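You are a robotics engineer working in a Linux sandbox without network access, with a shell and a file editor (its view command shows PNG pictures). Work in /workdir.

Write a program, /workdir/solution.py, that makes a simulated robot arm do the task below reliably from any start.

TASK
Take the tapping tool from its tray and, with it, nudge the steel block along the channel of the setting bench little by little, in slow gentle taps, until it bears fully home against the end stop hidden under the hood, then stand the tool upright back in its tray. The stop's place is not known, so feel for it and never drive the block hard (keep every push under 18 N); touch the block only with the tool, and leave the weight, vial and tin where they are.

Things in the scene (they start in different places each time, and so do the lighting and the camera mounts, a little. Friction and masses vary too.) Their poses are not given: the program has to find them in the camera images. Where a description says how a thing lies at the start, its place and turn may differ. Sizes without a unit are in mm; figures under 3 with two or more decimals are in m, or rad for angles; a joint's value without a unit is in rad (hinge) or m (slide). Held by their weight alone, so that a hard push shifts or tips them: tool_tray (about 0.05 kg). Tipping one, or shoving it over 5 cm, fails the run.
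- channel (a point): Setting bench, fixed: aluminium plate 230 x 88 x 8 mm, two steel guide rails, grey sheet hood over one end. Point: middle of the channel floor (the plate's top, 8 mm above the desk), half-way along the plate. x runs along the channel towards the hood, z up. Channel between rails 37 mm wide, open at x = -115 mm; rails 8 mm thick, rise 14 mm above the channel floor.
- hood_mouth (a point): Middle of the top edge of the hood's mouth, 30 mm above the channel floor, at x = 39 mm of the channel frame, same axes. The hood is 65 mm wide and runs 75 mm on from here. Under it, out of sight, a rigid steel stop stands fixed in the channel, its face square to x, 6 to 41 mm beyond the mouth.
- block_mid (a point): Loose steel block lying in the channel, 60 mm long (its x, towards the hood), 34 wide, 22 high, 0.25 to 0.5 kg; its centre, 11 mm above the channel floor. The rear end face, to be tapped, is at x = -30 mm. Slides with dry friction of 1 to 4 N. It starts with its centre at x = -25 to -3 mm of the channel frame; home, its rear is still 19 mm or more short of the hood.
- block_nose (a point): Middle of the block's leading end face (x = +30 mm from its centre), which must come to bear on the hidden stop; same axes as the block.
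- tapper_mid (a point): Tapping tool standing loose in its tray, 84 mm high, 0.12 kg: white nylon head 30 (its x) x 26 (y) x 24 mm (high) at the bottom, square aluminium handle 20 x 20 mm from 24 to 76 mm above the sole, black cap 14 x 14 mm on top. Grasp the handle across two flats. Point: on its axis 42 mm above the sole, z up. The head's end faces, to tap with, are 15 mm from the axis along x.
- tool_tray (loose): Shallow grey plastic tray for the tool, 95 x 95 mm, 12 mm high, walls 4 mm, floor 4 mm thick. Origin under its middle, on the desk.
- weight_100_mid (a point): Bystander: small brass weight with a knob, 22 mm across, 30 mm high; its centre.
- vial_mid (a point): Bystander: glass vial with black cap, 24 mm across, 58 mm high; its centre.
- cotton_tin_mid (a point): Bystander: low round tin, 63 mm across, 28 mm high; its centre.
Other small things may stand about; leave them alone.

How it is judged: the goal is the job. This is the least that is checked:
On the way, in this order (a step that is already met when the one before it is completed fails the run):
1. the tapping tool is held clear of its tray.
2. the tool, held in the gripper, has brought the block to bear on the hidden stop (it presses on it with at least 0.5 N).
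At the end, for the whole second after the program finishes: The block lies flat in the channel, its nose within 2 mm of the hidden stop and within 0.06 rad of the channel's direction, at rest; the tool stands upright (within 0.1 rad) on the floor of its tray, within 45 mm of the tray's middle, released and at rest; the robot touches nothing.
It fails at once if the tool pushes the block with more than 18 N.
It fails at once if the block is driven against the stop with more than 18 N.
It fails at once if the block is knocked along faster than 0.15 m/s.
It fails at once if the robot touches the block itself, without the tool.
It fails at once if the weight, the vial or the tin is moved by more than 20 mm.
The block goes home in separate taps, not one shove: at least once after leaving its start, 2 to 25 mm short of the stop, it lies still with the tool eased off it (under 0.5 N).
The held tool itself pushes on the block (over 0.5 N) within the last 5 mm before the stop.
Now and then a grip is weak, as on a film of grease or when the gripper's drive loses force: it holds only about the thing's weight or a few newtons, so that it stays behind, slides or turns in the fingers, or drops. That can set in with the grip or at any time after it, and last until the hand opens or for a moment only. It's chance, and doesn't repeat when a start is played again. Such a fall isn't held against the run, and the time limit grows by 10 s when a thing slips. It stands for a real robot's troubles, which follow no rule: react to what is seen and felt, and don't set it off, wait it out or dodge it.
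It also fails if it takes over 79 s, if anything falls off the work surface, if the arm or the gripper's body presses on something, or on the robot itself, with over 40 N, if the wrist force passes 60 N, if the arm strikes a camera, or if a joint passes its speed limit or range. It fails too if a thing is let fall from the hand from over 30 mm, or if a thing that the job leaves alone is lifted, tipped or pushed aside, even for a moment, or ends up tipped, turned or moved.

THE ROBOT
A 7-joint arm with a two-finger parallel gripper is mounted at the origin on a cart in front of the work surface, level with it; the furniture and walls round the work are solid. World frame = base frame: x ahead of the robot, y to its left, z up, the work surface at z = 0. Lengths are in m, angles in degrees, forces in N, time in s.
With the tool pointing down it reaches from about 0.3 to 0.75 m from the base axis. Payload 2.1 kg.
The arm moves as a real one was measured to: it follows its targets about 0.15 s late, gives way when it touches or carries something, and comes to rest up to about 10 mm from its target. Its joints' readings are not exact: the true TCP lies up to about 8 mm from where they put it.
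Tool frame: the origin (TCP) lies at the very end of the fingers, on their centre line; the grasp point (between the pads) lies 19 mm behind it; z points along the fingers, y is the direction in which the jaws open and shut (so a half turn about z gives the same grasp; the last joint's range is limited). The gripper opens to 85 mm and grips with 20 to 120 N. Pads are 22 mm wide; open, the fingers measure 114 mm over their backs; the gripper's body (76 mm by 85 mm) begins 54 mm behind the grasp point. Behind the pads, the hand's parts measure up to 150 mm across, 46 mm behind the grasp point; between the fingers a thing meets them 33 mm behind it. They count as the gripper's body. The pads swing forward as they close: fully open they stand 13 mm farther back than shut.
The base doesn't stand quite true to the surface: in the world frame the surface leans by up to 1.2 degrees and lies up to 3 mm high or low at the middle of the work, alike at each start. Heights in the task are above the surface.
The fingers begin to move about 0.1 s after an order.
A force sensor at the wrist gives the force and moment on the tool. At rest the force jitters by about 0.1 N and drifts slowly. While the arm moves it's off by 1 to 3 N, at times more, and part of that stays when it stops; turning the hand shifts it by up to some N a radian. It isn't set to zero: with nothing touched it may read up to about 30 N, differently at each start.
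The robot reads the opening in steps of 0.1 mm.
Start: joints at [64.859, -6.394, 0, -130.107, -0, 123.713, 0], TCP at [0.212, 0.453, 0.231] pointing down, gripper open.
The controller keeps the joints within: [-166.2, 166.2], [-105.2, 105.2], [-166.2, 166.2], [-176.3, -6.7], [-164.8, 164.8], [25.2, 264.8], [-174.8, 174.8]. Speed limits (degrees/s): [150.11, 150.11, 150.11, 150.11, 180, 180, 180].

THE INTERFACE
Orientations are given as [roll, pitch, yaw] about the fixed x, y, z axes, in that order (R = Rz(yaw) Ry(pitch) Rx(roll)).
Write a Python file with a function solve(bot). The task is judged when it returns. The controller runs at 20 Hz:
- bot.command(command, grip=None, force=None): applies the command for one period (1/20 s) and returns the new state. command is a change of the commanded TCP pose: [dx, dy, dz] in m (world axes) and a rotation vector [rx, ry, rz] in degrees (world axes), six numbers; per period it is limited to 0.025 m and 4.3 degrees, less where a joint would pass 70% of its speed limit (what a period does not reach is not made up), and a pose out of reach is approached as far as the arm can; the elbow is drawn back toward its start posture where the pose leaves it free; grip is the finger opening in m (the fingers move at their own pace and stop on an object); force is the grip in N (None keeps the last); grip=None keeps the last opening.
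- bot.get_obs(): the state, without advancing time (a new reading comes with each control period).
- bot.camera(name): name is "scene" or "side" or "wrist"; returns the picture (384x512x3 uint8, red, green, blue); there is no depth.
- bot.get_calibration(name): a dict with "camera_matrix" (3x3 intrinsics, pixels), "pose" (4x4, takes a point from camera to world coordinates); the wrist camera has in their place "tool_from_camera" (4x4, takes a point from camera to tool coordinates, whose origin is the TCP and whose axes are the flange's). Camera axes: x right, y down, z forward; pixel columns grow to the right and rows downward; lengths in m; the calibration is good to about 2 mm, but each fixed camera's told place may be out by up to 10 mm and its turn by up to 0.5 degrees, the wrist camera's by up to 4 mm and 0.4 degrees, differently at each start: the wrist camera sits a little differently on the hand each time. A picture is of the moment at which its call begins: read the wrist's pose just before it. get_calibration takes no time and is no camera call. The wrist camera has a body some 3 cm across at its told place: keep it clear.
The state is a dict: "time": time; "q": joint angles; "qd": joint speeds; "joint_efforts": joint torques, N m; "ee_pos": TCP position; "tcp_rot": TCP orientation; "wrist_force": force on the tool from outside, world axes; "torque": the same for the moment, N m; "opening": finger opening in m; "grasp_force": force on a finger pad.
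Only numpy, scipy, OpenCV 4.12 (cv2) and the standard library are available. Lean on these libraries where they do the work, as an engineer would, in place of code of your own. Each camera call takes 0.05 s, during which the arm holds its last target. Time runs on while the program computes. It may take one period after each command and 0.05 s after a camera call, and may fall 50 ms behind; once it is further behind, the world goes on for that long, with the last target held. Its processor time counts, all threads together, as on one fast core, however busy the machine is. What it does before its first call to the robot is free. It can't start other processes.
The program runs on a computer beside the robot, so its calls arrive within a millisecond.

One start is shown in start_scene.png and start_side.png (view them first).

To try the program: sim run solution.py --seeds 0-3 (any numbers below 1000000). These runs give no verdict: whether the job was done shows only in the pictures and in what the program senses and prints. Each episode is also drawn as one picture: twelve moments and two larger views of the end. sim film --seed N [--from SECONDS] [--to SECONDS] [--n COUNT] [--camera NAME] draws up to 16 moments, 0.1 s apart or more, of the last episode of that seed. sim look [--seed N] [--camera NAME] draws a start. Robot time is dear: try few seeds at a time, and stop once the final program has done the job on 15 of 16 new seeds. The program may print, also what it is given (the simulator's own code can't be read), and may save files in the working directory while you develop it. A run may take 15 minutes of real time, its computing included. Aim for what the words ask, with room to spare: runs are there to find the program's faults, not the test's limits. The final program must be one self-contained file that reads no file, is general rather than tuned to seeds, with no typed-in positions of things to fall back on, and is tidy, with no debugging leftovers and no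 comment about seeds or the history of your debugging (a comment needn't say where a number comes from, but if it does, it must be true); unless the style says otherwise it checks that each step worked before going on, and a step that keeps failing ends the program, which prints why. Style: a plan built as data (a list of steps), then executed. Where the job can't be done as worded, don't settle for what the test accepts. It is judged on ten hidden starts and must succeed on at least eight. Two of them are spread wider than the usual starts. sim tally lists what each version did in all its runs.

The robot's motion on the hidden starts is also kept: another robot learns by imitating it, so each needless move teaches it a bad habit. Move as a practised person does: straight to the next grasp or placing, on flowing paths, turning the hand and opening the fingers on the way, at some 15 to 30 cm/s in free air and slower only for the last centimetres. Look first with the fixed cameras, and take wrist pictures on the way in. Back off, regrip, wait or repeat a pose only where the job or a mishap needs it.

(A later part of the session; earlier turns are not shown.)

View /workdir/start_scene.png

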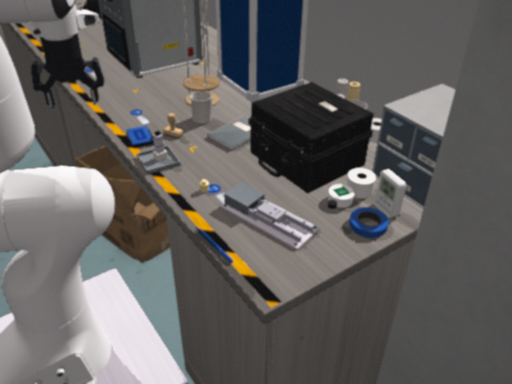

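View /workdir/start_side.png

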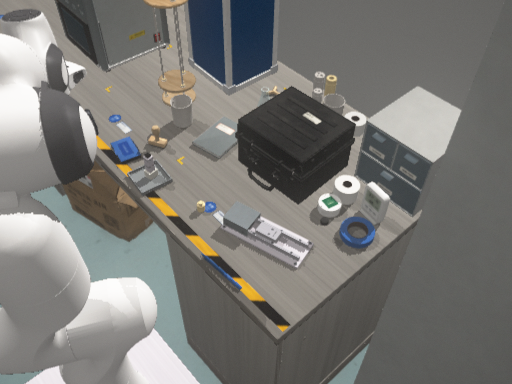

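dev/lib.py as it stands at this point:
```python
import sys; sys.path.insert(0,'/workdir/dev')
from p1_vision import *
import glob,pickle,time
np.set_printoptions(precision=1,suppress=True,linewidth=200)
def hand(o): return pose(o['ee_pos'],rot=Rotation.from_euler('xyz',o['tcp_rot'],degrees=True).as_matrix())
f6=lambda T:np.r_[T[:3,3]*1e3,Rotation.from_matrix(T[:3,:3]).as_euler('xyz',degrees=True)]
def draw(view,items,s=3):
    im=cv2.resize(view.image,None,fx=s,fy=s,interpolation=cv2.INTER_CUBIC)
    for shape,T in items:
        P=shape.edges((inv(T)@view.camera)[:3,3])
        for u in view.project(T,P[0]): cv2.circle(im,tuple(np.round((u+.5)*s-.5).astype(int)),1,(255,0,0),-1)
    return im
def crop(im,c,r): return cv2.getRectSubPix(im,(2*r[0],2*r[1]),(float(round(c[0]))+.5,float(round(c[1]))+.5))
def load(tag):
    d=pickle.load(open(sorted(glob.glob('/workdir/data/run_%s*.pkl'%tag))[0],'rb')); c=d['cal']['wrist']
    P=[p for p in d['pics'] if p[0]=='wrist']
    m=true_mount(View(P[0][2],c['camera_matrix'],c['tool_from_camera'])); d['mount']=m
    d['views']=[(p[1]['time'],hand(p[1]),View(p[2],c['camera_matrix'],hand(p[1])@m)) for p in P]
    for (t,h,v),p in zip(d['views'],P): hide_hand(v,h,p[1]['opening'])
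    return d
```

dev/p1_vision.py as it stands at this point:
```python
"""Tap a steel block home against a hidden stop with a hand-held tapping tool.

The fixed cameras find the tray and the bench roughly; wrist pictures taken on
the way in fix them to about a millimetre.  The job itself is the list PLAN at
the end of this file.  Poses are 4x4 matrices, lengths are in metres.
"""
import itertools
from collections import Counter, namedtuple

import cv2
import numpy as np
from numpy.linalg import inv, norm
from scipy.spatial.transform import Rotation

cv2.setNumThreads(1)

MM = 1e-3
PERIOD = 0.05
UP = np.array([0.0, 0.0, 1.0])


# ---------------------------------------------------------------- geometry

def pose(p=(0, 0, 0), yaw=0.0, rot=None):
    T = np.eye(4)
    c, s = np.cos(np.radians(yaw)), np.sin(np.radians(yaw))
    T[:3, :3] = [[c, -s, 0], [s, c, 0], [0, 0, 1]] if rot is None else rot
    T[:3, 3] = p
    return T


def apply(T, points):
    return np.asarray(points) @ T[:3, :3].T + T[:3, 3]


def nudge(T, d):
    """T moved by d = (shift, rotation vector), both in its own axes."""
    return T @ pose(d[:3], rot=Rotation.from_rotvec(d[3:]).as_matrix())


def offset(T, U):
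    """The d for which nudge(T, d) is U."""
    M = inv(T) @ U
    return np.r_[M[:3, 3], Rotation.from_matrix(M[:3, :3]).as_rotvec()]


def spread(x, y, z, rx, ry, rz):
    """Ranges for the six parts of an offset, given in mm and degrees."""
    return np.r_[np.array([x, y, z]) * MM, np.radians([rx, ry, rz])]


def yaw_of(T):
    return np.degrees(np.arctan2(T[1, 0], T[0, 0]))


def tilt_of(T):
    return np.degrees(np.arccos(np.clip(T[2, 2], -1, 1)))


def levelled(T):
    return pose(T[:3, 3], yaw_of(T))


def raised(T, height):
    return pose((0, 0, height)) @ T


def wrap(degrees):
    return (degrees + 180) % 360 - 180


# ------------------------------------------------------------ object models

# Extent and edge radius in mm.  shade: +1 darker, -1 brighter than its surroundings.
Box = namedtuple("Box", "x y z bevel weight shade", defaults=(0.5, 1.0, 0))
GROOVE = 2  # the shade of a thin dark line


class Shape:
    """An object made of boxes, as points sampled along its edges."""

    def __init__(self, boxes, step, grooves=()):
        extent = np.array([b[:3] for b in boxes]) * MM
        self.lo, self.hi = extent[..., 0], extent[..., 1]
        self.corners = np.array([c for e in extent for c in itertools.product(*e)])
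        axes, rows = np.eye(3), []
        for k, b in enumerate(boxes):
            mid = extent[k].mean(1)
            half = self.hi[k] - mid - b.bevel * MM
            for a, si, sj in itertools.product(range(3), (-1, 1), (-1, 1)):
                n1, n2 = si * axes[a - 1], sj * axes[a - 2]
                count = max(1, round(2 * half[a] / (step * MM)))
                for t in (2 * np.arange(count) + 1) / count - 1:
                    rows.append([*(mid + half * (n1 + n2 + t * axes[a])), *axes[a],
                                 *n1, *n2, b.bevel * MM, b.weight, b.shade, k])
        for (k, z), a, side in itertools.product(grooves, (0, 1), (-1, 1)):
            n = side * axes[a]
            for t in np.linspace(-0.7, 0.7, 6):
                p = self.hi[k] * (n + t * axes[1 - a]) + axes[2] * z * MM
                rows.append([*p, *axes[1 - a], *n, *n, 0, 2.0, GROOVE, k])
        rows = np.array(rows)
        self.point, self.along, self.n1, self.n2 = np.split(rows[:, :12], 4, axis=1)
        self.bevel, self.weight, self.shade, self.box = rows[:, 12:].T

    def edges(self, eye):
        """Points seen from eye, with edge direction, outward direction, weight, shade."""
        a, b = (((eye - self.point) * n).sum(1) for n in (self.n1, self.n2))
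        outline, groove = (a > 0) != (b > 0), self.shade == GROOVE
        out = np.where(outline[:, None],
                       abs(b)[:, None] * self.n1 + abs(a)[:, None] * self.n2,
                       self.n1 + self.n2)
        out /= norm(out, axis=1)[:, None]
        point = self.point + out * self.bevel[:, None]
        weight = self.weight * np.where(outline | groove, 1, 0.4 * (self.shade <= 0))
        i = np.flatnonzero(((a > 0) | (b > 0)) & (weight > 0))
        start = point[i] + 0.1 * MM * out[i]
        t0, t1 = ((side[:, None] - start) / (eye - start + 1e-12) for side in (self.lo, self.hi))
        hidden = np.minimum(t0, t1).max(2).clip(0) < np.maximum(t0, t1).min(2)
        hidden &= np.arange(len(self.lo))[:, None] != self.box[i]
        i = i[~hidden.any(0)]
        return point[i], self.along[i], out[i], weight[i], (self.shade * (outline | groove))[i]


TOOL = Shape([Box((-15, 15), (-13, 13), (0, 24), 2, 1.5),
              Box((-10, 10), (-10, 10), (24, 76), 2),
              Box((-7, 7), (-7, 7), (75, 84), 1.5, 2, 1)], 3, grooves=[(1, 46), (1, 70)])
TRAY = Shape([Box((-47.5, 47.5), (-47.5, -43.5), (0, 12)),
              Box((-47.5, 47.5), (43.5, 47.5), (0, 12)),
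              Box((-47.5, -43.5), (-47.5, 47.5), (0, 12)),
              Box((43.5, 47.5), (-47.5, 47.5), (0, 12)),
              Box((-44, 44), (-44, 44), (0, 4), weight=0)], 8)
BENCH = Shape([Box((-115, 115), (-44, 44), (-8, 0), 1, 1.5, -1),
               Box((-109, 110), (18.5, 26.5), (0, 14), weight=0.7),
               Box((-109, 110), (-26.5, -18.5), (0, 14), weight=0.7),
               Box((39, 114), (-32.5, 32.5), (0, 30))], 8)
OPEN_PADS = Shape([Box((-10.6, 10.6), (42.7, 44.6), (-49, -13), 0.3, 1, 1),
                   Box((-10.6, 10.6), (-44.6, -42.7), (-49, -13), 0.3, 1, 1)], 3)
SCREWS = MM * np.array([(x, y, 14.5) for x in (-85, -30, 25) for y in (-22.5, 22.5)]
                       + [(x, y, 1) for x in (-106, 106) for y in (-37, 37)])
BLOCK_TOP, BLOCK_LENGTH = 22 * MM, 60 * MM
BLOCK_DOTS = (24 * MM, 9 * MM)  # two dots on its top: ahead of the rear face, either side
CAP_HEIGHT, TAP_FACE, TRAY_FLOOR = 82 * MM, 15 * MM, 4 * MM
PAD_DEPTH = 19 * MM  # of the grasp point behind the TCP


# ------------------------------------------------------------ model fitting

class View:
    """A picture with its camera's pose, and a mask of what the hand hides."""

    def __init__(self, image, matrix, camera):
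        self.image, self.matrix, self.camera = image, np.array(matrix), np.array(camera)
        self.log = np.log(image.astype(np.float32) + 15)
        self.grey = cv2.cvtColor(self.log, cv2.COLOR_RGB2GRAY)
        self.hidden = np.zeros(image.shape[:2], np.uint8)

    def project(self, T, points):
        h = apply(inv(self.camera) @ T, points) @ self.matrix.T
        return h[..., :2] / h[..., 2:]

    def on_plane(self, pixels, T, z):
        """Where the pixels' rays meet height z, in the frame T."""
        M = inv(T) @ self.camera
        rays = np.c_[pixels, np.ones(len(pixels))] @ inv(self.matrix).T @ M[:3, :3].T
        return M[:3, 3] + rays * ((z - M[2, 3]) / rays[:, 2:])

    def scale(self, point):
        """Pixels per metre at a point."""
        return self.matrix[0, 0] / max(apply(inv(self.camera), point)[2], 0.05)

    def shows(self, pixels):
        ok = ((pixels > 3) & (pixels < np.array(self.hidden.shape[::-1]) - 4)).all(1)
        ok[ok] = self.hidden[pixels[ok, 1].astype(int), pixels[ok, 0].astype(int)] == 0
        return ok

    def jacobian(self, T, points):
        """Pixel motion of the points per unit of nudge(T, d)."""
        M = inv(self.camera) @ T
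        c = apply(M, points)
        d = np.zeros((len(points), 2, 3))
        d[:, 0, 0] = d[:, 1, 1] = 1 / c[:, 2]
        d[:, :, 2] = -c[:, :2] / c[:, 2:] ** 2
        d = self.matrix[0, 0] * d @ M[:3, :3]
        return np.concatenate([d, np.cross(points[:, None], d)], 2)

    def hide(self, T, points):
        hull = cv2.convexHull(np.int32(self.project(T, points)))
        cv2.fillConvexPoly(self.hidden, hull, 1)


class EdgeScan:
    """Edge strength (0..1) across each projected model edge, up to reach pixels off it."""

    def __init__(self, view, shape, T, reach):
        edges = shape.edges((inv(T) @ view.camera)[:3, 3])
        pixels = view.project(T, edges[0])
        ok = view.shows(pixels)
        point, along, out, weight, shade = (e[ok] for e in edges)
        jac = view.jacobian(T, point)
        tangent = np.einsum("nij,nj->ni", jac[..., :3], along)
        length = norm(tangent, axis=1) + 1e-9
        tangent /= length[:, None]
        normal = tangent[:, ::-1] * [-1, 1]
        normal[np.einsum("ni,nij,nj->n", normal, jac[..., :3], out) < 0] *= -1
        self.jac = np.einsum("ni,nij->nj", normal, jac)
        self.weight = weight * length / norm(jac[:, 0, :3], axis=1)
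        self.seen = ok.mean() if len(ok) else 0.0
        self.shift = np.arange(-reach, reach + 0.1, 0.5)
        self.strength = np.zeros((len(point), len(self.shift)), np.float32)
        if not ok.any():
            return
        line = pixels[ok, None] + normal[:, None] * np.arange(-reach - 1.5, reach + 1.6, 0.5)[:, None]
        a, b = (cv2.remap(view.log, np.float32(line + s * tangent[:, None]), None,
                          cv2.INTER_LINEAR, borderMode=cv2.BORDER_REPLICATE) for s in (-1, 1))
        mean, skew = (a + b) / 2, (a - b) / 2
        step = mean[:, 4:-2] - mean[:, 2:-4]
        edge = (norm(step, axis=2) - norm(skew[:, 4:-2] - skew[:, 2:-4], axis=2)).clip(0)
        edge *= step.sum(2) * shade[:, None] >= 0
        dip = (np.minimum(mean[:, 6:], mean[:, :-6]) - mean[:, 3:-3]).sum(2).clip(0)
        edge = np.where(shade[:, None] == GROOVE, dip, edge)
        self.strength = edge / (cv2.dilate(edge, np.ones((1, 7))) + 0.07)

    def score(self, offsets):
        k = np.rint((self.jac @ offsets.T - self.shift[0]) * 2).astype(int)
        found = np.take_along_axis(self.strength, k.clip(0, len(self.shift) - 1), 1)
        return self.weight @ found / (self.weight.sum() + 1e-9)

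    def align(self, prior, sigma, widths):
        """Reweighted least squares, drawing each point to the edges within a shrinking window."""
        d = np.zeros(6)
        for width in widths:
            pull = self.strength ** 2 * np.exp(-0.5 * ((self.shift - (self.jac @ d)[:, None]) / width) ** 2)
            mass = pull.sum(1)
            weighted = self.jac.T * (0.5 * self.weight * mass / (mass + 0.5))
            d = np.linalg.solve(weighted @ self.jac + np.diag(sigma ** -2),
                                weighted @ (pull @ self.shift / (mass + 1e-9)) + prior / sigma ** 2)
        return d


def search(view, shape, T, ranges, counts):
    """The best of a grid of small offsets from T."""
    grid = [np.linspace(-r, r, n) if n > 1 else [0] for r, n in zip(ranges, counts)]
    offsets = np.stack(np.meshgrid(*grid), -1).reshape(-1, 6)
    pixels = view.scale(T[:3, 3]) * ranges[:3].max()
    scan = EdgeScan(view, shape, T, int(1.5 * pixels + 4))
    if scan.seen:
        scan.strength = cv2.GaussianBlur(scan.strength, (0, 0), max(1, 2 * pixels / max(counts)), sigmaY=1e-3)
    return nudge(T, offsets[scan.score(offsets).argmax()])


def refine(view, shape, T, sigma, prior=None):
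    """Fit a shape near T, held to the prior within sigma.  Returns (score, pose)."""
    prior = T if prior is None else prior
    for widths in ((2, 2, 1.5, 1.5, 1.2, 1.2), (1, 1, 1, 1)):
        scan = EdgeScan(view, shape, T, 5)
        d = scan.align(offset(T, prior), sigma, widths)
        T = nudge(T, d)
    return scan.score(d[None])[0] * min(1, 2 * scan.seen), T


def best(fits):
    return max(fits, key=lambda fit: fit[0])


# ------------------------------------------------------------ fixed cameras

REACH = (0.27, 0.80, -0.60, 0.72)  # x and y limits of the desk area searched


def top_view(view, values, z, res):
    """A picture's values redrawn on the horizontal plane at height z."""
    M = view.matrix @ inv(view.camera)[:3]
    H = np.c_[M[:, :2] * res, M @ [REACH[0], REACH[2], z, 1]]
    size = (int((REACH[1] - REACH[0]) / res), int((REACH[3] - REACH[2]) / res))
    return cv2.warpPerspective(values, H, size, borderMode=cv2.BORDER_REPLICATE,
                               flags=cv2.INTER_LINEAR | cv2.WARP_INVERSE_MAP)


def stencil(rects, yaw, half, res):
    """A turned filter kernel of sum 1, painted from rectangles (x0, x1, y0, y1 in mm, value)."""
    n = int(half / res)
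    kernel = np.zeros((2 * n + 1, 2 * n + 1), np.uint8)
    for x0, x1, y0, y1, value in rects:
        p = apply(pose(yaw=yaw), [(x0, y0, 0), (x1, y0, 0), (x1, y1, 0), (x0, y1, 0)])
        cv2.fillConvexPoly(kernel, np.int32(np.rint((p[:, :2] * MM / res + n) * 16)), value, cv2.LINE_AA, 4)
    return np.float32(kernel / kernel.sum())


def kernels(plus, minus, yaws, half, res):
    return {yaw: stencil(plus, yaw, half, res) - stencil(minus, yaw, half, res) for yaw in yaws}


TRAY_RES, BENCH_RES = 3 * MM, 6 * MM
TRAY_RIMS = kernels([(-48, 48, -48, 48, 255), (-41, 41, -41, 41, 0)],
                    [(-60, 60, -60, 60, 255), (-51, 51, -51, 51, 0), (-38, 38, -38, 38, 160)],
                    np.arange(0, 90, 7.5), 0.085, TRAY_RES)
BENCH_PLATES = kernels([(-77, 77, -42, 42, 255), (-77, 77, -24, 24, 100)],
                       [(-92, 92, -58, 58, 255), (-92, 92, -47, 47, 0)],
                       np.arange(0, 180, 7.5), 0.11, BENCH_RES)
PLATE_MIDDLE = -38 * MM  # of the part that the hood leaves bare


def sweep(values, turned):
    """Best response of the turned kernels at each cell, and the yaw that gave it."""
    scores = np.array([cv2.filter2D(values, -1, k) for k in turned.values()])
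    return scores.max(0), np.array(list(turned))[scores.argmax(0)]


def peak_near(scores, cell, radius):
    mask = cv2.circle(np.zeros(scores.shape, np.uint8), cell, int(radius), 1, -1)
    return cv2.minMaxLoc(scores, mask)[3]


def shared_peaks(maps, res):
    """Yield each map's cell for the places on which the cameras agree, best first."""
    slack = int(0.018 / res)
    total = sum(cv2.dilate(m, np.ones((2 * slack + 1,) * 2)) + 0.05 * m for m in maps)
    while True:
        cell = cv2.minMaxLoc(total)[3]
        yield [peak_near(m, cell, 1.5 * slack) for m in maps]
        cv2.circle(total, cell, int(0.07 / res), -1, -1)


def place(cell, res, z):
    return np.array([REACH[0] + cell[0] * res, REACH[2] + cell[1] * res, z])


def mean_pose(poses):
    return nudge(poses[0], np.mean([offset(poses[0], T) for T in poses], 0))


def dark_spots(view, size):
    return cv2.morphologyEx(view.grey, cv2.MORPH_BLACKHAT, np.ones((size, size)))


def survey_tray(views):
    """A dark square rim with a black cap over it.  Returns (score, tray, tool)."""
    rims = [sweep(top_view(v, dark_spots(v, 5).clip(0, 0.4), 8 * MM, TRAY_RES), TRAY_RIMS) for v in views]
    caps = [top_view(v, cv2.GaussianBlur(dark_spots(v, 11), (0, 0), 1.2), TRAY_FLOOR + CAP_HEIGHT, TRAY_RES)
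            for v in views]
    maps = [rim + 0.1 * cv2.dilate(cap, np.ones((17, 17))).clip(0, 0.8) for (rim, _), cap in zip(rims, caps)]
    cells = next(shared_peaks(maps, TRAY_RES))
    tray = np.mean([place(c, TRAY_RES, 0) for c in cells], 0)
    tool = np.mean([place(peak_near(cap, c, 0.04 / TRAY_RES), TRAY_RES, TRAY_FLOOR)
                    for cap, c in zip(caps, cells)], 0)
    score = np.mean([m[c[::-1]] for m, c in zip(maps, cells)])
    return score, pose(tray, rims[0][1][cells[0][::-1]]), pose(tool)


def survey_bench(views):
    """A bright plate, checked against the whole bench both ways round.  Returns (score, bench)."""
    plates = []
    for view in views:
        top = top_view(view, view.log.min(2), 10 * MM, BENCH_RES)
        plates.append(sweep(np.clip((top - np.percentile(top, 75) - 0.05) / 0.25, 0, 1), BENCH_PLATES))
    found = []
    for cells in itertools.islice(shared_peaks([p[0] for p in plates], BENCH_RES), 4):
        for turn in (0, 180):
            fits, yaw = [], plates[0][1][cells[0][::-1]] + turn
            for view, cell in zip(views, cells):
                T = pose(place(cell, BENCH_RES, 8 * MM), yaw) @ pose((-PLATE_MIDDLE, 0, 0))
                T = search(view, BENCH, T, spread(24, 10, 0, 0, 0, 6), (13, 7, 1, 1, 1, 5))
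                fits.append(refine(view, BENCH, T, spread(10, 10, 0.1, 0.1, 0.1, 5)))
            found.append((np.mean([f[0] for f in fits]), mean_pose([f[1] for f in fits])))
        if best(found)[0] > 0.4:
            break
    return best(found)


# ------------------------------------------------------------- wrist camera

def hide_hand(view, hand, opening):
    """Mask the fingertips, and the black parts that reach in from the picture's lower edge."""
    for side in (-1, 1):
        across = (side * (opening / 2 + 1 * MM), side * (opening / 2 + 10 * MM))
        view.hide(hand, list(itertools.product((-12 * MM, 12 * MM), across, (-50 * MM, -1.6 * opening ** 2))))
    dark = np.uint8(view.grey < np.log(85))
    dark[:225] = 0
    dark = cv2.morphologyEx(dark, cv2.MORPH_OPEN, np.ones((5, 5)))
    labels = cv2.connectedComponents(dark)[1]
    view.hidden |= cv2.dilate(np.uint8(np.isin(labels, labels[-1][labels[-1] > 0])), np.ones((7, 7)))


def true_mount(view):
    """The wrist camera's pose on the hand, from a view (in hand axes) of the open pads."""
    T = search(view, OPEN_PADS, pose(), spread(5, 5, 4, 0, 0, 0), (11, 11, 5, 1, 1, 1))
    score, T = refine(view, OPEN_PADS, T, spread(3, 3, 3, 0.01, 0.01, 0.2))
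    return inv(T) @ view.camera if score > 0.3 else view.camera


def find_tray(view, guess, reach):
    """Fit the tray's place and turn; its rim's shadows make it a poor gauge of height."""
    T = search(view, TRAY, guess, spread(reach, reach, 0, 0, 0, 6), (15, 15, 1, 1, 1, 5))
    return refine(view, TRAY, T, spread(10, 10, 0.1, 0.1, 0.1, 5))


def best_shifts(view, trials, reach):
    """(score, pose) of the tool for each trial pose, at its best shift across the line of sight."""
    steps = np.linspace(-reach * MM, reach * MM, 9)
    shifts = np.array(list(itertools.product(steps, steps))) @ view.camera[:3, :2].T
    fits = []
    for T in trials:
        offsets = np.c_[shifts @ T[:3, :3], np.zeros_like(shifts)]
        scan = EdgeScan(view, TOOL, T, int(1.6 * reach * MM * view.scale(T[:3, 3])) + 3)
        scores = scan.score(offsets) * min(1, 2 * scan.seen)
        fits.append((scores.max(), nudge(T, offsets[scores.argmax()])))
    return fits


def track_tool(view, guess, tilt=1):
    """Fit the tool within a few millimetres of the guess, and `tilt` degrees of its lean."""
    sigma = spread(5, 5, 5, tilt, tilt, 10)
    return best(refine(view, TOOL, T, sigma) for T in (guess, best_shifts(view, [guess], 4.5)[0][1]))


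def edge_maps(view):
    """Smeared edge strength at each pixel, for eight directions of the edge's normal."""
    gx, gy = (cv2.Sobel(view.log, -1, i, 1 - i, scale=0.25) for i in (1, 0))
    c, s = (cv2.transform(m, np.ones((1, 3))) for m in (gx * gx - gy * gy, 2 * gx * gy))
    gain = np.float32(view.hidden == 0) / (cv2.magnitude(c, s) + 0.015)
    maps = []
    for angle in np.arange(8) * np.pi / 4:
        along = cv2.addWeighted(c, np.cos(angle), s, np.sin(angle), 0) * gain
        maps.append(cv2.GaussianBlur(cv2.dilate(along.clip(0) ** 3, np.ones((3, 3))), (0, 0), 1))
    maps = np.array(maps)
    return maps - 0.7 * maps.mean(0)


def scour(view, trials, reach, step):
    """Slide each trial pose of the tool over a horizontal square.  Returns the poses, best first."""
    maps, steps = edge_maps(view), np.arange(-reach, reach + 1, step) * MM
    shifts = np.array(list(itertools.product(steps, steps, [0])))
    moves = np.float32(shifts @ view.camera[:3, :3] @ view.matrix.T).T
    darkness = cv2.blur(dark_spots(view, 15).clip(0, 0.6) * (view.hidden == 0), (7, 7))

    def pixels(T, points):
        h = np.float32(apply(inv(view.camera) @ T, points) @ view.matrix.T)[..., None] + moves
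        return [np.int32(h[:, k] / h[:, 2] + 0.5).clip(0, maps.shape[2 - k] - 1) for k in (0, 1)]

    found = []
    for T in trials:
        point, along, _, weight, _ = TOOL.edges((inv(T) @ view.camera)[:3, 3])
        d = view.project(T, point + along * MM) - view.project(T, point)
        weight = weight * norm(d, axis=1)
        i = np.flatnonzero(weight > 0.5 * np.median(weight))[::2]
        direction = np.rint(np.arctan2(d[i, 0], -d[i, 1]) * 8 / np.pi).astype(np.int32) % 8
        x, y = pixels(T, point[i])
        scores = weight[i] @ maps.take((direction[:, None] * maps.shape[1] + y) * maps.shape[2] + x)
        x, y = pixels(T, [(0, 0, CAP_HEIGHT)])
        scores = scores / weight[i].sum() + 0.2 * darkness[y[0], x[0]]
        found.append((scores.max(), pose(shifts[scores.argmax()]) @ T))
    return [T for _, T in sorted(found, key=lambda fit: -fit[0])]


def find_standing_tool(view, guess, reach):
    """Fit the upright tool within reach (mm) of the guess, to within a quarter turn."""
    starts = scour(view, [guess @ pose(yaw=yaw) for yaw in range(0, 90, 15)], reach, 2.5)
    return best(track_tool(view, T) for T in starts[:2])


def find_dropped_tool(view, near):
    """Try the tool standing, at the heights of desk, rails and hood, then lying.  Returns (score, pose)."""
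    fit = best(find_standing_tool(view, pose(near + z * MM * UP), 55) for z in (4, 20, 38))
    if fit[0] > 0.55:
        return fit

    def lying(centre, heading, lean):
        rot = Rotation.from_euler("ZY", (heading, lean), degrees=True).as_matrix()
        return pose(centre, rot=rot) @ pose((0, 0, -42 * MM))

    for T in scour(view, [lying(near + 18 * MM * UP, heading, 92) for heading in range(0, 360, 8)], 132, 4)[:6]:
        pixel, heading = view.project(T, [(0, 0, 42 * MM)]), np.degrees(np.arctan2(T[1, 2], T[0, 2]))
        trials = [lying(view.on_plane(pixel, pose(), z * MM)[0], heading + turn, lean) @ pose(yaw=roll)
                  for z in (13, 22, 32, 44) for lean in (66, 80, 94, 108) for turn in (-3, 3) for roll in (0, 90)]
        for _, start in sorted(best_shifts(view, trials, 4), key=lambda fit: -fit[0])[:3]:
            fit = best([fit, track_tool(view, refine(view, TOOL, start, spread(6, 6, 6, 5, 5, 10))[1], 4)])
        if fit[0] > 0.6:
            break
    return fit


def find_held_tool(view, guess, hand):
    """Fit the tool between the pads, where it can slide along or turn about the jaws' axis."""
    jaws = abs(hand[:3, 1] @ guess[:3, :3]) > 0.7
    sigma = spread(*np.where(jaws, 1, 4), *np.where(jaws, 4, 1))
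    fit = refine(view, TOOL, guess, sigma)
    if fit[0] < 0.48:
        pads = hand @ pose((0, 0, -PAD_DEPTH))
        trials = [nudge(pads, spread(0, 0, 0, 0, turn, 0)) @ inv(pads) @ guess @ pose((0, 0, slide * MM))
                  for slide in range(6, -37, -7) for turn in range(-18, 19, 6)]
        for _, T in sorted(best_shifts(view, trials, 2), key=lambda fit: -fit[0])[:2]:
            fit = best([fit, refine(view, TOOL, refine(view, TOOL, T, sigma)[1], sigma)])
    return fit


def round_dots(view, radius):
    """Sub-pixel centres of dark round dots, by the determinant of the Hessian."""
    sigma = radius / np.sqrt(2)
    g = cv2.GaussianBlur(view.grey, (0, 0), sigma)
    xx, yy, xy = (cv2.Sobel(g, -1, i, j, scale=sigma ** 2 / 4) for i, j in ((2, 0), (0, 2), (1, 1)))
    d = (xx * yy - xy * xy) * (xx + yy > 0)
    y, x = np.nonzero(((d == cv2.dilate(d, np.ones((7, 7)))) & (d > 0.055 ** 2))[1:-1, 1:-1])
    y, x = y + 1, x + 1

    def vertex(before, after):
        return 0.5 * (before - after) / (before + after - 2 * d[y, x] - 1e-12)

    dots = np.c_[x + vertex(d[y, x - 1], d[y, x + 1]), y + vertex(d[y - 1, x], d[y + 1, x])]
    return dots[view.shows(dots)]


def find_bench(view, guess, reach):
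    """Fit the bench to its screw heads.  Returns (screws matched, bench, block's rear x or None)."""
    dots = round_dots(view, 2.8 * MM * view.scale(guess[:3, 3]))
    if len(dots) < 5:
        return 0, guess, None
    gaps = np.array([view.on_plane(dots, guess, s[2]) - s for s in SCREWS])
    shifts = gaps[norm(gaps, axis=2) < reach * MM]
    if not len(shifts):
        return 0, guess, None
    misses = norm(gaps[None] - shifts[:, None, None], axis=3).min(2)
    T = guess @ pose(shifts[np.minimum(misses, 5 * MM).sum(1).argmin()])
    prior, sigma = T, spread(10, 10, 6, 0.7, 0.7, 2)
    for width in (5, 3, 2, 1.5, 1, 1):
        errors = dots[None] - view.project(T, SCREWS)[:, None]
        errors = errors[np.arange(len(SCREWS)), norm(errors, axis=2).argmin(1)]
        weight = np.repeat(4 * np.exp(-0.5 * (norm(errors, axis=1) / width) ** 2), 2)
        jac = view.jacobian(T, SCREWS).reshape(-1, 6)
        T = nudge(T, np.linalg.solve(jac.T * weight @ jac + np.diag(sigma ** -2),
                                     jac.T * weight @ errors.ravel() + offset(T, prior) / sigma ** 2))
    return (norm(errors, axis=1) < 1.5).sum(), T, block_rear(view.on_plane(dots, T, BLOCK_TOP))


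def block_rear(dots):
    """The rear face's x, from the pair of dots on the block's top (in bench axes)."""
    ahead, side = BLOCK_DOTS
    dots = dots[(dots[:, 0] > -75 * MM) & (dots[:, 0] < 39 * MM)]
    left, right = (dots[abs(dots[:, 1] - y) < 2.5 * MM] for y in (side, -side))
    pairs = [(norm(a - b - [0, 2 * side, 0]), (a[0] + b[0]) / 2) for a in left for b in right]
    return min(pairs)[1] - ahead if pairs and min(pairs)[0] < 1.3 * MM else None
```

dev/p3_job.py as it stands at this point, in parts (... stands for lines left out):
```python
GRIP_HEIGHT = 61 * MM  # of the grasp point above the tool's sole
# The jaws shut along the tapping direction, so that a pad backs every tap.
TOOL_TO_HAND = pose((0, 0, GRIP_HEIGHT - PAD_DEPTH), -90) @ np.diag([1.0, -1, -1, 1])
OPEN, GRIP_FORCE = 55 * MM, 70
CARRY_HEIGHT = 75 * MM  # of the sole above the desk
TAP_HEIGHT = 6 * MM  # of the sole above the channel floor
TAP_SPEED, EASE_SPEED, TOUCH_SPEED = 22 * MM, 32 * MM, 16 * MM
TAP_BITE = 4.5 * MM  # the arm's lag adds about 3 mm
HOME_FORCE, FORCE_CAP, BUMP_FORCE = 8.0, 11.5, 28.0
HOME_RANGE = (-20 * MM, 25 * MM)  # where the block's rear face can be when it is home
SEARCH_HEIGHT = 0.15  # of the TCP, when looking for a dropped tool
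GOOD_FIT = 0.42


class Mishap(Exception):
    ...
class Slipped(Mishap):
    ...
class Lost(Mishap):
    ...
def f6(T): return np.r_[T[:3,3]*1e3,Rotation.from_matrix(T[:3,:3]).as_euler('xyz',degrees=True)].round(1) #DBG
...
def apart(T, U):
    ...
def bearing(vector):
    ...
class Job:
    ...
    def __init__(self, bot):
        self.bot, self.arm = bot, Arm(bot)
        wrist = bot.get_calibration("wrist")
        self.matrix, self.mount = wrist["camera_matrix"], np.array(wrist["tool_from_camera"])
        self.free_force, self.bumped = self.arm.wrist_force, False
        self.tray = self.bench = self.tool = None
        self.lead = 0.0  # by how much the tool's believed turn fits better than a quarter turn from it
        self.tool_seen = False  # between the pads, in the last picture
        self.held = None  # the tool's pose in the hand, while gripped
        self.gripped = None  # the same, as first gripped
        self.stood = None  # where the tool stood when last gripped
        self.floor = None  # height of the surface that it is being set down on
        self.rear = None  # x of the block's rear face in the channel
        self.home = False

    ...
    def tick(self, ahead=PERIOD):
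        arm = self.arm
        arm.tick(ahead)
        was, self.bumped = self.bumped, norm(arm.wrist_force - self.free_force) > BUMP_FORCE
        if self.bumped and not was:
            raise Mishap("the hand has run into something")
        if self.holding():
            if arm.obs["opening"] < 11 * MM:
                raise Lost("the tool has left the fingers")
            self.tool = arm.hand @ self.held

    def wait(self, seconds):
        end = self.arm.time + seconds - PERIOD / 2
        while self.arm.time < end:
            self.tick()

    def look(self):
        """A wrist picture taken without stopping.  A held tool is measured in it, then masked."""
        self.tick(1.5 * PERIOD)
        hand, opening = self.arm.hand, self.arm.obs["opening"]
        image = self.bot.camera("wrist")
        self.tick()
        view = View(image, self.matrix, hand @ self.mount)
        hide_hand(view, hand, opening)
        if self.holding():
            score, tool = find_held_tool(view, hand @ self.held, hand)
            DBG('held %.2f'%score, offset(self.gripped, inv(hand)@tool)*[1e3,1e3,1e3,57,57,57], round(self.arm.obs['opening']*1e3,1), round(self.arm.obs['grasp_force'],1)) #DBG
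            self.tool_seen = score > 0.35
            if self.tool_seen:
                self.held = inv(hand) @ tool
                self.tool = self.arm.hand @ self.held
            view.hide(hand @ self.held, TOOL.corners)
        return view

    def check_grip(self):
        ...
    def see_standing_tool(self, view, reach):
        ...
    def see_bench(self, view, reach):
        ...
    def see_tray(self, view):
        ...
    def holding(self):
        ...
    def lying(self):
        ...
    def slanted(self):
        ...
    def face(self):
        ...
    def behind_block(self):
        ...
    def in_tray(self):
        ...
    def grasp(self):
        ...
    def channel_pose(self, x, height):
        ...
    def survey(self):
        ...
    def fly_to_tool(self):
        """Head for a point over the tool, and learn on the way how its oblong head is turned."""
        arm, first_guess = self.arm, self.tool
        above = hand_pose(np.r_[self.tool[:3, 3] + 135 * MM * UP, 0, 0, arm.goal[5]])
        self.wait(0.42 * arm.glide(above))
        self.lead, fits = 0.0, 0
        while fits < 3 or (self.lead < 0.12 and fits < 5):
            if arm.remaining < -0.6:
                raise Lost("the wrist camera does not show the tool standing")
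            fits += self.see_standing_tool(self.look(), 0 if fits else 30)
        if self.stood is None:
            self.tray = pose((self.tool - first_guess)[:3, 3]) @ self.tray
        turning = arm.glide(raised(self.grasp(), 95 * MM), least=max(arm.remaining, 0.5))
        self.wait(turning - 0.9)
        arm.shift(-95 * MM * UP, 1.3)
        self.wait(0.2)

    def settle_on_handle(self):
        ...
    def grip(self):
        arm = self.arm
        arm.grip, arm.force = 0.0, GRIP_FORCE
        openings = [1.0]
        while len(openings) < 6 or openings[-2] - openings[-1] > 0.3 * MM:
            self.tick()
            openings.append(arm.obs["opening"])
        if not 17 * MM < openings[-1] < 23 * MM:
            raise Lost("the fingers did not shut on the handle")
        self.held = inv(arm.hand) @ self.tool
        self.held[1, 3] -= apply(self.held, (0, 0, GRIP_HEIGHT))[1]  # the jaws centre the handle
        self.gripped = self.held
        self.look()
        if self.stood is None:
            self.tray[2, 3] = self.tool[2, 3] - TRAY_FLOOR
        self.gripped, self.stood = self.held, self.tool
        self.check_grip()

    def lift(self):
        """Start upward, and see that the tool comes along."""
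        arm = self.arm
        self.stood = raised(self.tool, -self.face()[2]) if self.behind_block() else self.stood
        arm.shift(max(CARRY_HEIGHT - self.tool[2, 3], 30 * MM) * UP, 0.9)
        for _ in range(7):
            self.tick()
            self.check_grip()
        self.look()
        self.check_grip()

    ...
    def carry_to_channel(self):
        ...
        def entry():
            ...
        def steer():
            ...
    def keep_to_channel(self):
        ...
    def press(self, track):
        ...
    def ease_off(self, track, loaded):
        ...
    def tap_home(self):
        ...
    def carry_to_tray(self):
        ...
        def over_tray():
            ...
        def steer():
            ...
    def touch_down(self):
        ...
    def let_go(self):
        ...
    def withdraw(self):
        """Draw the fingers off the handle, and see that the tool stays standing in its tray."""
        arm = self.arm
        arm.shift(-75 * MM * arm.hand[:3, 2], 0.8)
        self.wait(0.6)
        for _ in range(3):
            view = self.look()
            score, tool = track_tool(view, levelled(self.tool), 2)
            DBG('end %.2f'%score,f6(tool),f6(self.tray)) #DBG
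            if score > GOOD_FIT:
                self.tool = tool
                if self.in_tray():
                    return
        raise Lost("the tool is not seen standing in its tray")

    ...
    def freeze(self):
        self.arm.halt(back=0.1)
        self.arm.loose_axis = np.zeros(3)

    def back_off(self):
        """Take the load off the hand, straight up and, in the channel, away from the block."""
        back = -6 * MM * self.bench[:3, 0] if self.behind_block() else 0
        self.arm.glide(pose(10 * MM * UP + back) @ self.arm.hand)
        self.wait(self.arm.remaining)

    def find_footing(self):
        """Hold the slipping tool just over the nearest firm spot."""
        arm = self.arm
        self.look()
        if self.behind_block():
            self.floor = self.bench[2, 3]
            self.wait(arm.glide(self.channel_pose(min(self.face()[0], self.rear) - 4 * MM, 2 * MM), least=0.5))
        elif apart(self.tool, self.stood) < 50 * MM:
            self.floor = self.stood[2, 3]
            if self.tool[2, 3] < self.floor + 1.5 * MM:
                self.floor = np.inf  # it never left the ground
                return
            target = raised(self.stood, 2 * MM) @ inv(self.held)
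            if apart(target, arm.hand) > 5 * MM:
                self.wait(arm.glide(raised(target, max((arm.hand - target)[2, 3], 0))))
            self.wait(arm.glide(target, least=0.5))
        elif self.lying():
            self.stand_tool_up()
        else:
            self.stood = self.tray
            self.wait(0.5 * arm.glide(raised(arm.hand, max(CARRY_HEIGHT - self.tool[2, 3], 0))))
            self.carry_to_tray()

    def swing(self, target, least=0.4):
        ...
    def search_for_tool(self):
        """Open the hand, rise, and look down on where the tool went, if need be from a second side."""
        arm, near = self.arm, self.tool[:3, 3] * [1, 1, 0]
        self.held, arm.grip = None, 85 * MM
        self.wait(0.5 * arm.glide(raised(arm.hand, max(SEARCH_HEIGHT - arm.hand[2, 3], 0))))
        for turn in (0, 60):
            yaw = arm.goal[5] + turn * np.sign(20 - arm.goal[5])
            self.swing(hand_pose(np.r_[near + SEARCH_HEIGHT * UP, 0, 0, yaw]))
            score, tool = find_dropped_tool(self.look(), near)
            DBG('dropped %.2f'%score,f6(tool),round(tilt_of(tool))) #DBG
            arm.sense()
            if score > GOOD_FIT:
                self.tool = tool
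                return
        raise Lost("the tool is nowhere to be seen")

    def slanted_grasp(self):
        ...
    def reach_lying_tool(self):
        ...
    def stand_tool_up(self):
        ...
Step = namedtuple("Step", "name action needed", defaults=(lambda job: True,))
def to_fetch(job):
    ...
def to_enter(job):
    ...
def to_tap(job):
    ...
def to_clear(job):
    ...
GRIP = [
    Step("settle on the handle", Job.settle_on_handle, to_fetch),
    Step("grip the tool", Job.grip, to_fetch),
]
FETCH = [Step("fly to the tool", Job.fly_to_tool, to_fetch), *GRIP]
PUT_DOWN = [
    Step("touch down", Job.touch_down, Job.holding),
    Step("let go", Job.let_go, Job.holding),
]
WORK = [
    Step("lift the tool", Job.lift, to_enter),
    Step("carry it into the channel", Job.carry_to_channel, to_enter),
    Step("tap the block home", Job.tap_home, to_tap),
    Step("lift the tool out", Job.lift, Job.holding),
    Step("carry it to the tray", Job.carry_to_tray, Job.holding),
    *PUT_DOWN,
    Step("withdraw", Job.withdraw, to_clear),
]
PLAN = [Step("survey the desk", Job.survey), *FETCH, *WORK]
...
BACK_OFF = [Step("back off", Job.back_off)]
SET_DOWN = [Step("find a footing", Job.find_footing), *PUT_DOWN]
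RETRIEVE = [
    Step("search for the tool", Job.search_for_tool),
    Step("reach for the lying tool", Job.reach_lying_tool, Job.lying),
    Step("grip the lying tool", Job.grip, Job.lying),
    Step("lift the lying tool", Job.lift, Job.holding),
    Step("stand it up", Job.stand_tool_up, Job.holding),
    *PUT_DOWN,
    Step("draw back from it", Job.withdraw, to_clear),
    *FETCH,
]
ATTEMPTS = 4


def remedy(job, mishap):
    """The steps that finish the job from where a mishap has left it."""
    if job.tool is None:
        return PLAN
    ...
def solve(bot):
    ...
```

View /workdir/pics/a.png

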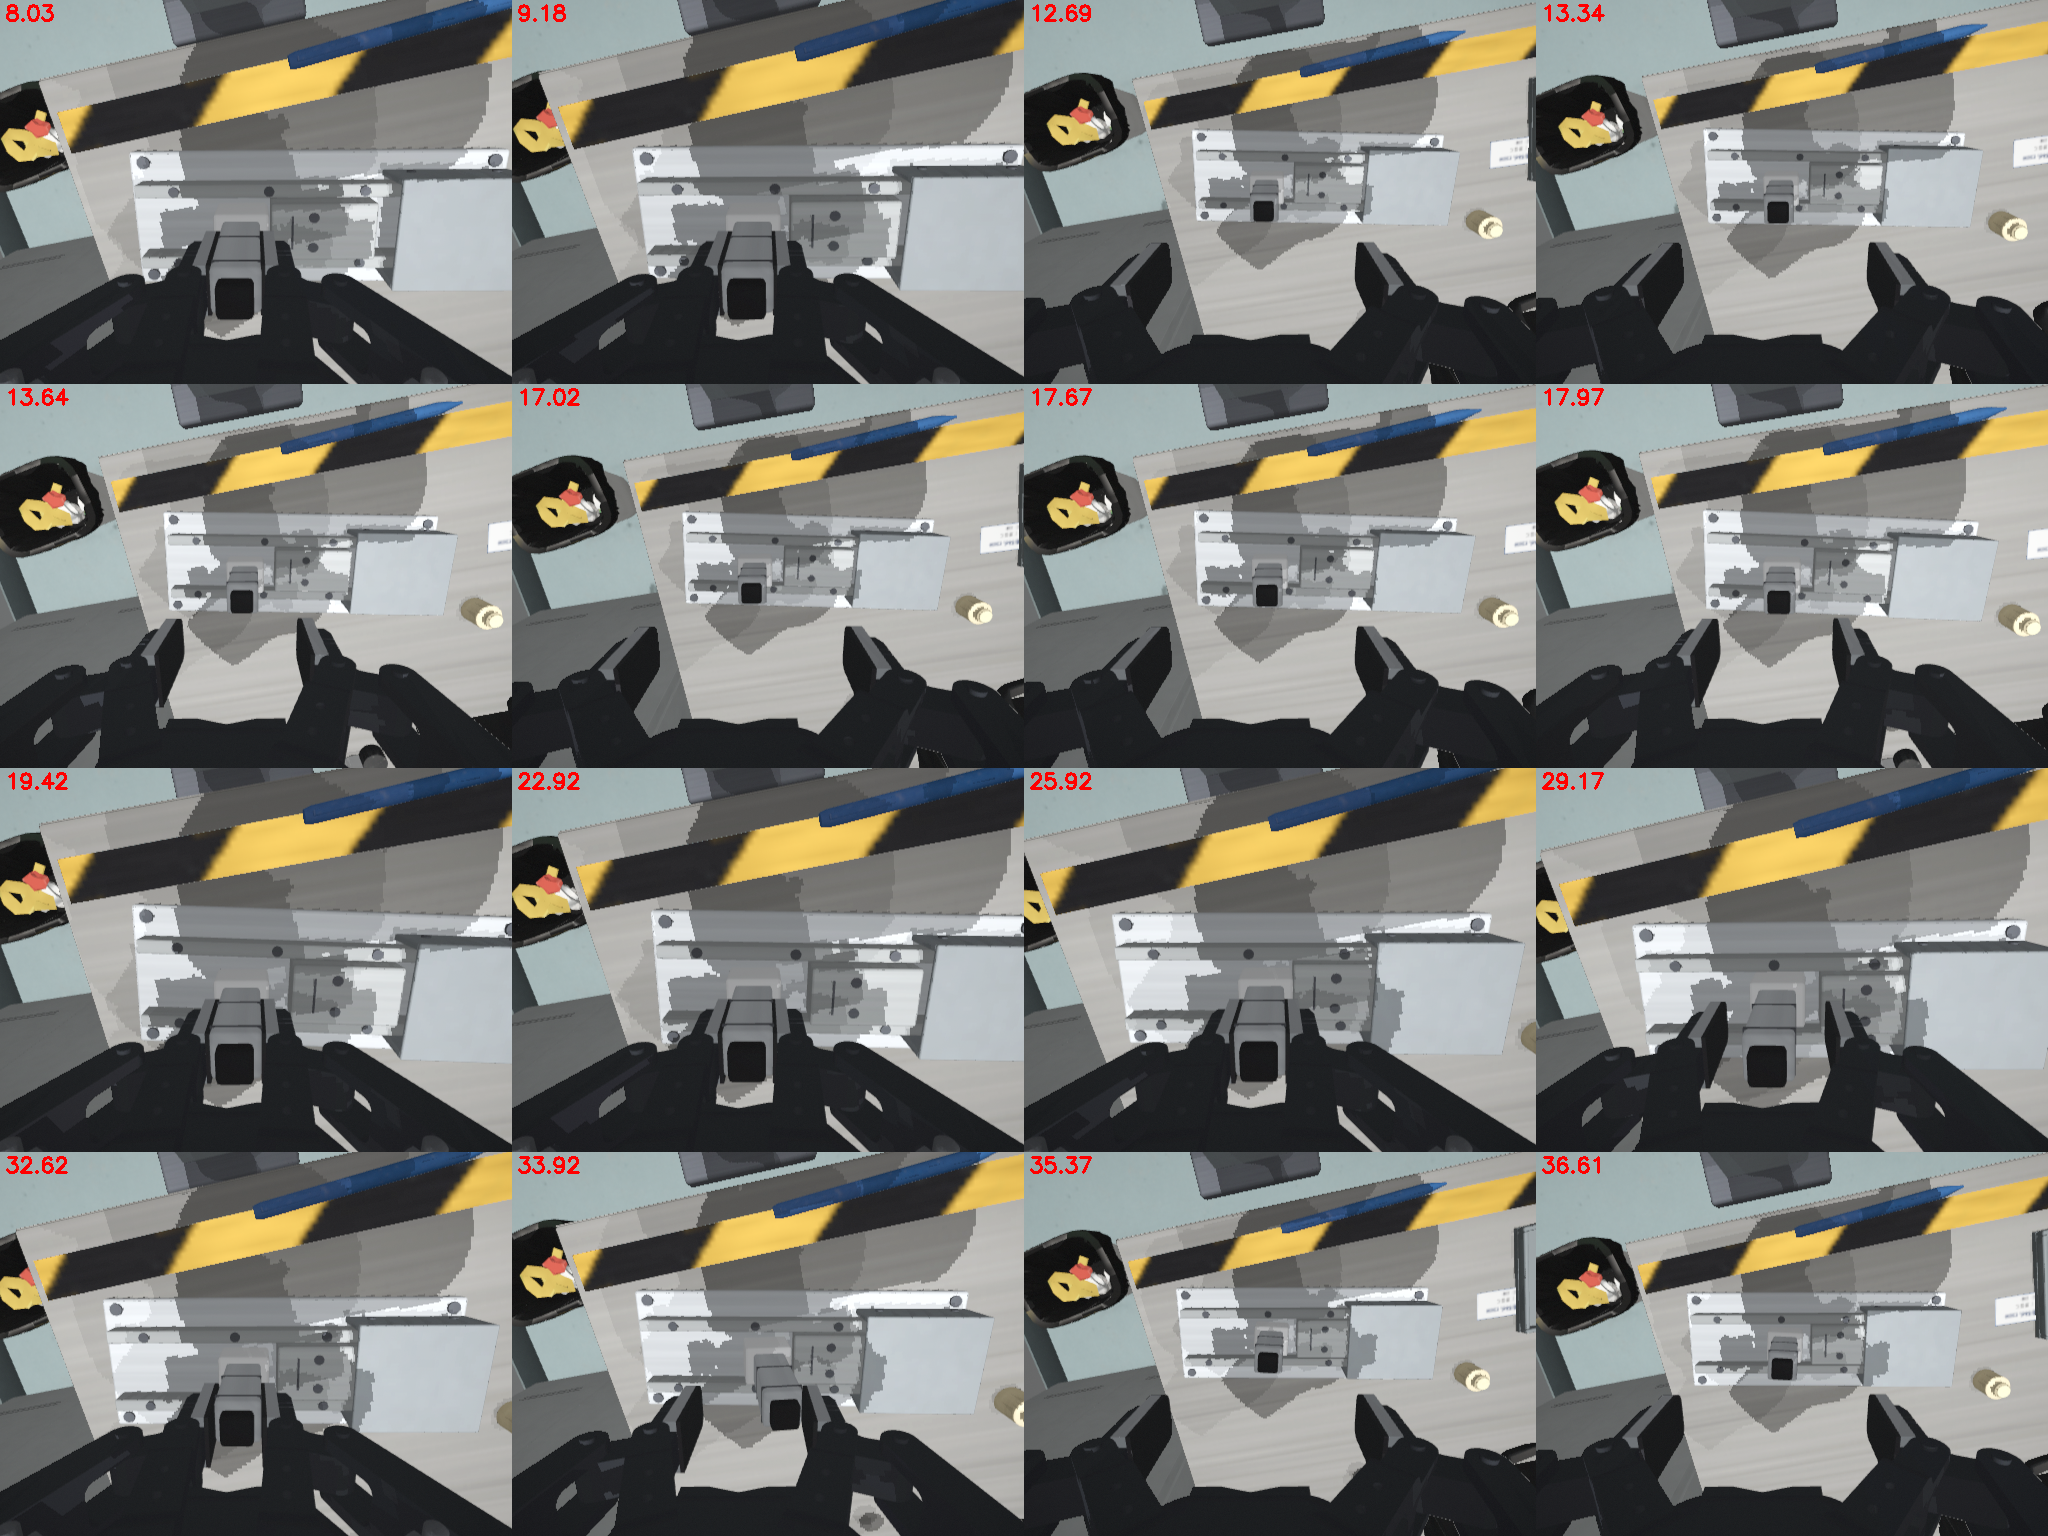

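```bash
cd /workdir; python3 - <<'E'
s=open('dev/p1_vision.py').read()
a=s.index('def find_held_tool'); b=s.index('def round_dots')
s=s[:a]+'''def find_held_tool(view, guess, hand, margin):
    """Fit the tool between the pads, where it can slide along or turn about the jaws' axis.

    The guess is kept unless another pose scores better by the margin.
    """
    jaws = abs(hand[:3, 1] @ guess[:3, :3]) > 0.7
    sigma = spread(*np.where(jaws, 1, 4), *np.where(jaws, 3, 1))
    kept, fit = refine(view, TOOL, guess, sigma / 15)[0], refine(view, TOOL, guess, sigma)
    if max(kept, fit[0]) < 0.48:
        pads = hand @ pose(-PAD_DEPTH * UP)
        trials = [nudge(pads, spread(0, 0, 0, 0, turn, 0)) @ inv(pads) @ guess @ pose(slide * MM * UP)
                  for slide in range(7, -36, -7) for turn in (-16, -8, 0, 8, 16)]
        for _, T in ranked(best_shifts(view, trials, 2))[:2]:
            fit = best([fit, refine(view, TOOL, refine(view, TOOL, T, sigma)[1], sigma)])
    return fit if fit[0] > kept + margin else (kept, guess)


'''+s[b:]
s=s.replace('''def best(fits):
    return max(fits, key=lambda fit: fit[0])
''','''def ranked(fits):
    """(score, pose) fits, best first."""
    return sorted(fits, key=lambda fit: -fit[0])


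def best(fits):
    return ranked(fits)[0]
''').replace("sorted(found, key=lambda fit: -fit[0])","ranked(found)").replace("sorted(best_shifts(view, trials, 4), key=lambda fit: -fit[0])","ranked(best_shifts(view, trials, 4))")
open('dev/p1_vision.py','w').write(s)
s=open('dev/p3_job.py').read()
s=s.replace('''        was, self.bumped = self.bumped, norm(arm.wrist_force - self.free_force) > BUMP_FORCE
        if self.bumped and not was:
''','''        self.pressed = self.pressed + 1 if norm(arm.wrist_force - self.free_force) > BUMP_FORCE else 0
        if self.pressed == 3:
''').replace('''        self.free_force, self.bumped = self.arm.wrist_force, False
''','''        self.free_force = self.arm.wrist_force
        self.pressed = 0  # periods for which the wrist has felt a hard push
''').replace("8.0, 11.5, 28.0","8.0, 11.5, 24.0")
s=s.replace("def look(self):","def look(self, margin=0.07):").replace("find_held_tool(view, hand @ self.held, hand)","find_held_tool(view, hand @ self.held, hand, margin)").replace("self.tool_seen = score > 0.35","self.tool_seen = score > 0.3")
s=s.replace('''        self.gripped = self.held
        self.look()
''','''        self.gripped = self.held
        self.look(margin=0)
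''')
s=s.replace("30 * MM) * UP, 0.9)","30 * MM) * UP, 1.0)").replace("self.arm.halt(back=0.1)\n        self.arm.loose","self.arm.halt(back=Arm.LAG)\n        self.arm.loose")
s=s.replace("        self.lead, fits = 0.0, 0\n","        fits = 0\n")
s=s.replace('''            if score > GOOD_FIT:
                self.tool = tool
                return
        raise Lost("the tool is nowhere''','''            if score > GOOD_FIT:
                turned = abs(tool[:3, 0] @ self.tool[:3, 0]) < 0.7  # if it still stands, it has hardly spun
                self.tool, self.lead = tool @ pose(yaw=90 * turned), 0.1
                return
        raise Lost("the tool is nowhere''')
a=s.index("    def find_footing"); b=s.index("        elif self.lying():")
s=s[:a]+'''    def find_footing(self):
        """Hold the slipping tool just over the nearest firm spot."""
        arm = self.arm
        self.look()
        near, height = apart(self.tool, self.stood) < 50 * MM, (self.tool - self.stood)[2, 3]
        slid = -offset(self.gripped, self.held)[2]
        if apart(self.tool, self.stood) < 12 * MM and height < 1.5 * MM + 0.25 * slid:
            self.tool, self.floor = self.stood, np.inf  # it has stayed behind
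            self.held = inv(arm.hand) @ self.tool
        elif self.behind_block():
            self.floor = self.bench[2, 3]
            self.wait(arm.glide(self.channel_pose(min(self.face()[0], self.rear - 7 * MM), 2 * MM), least=0.5))
        elif near:
            self.floor = self.stood[2, 3]
            target = raised(self.stood, 3 * MM) @ inv(self.held)
            if apart(target, arm.hand) > 5 * MM:
                self.wait(0.7 * arm.glide(raised(target, max((arm.hand - target)[2, 3], 0))))
            self.wait(arm.glide(target, least=0.5 + height / 0.1) + 0.05)
'''+s[b:]
s=s.replace("ATTEMPTS = 4","ATTEMPTS = 5")
open('dev/p3_job.py','w').write(s)
E
cat > dev/t13.py <<'E'
from lib import *
import re
for f in sorted(glob.glob('data/run_[cg]_*.pkl')):
    tag=f[9:-4]; d=load(tag); held=None; out=[]; V={round(t,2):(h,v) for t,h,v in d['views']}
    fresh=False
    for s in d['out']:
        t=float(s[1:s.index(']')])
        if 'grip the' in s: fresh=True
        if '] tool' in s: last=[float(x) for x in s[s.rindex('[')+1:-1].split()]; last_s=s
        if '] held' in s:
            h,v=V[min(V,key=lambda x:abs(x-(t-.1)))]
            if fresh:
                g=h@inv(pose((0,0,.042),-90)@np.diag([1.,-1,-1,1])); sc,T=track_tool(v,g); sc,T=track_tool(v,T); held=inv(h)@T; fresh=False; out.append('G%.2f'%sc); continue
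            jaws=abs(h[:3,1]@(h@held)[:3,:3])>.7; sg=spread(*np.where(jaws,1,4),*np.where(jaws,3,1))
            k=refine(v,TOOL,h@held,sg/15)[0]; sc,T=find_held_tool(v,h@held,h,-1); m=offset(h@held,T)
            if k<.5 or sc>k+.04 or norm(m[:3])>.002: out.append('%.1f:%.2f/%.2f/%.0fmm'%(t,k,sc,norm(m[:3])*1e3))
            if sc>k+.07: held=inv(h)@T
    print(tag,*out)
E
OMP_NUM_THREADS=1 python3 dev/t13.py
```

```text
c_035 G0.80
c_113 G0.65
c_130 G0.73
c_709 G0.71
c_813 G0.67 6.1:0.73/0.78/1mm 6.3:0.72/0.78/1mm 13.6:0.69/0.73/0mm 13.8:0.71/0.75/1mm 15.4:0.71/0.75/0mm
c_855 G0.70
g_035 G0.82 8.1:0.64/0.39/2mm G0.63 G0.63 27.6:0.54/0.61/1mm G0.73 32.7:0.14/0.47/14mm 32.9:0.17/0.43/17mm G0.58
g_113 G0.67 3.9:0.15/0.55/8mm 4.0:0.23/0.54/18mm G0.69
g_130 G0.74 G0.72 G0.75
g_709 G0.71 9.0:0.16/0.77/7mm G0.76
g_813 G0.68 5.6:0.52/0.72/4mm G0.72
g_855 G0.71 G0.72
```

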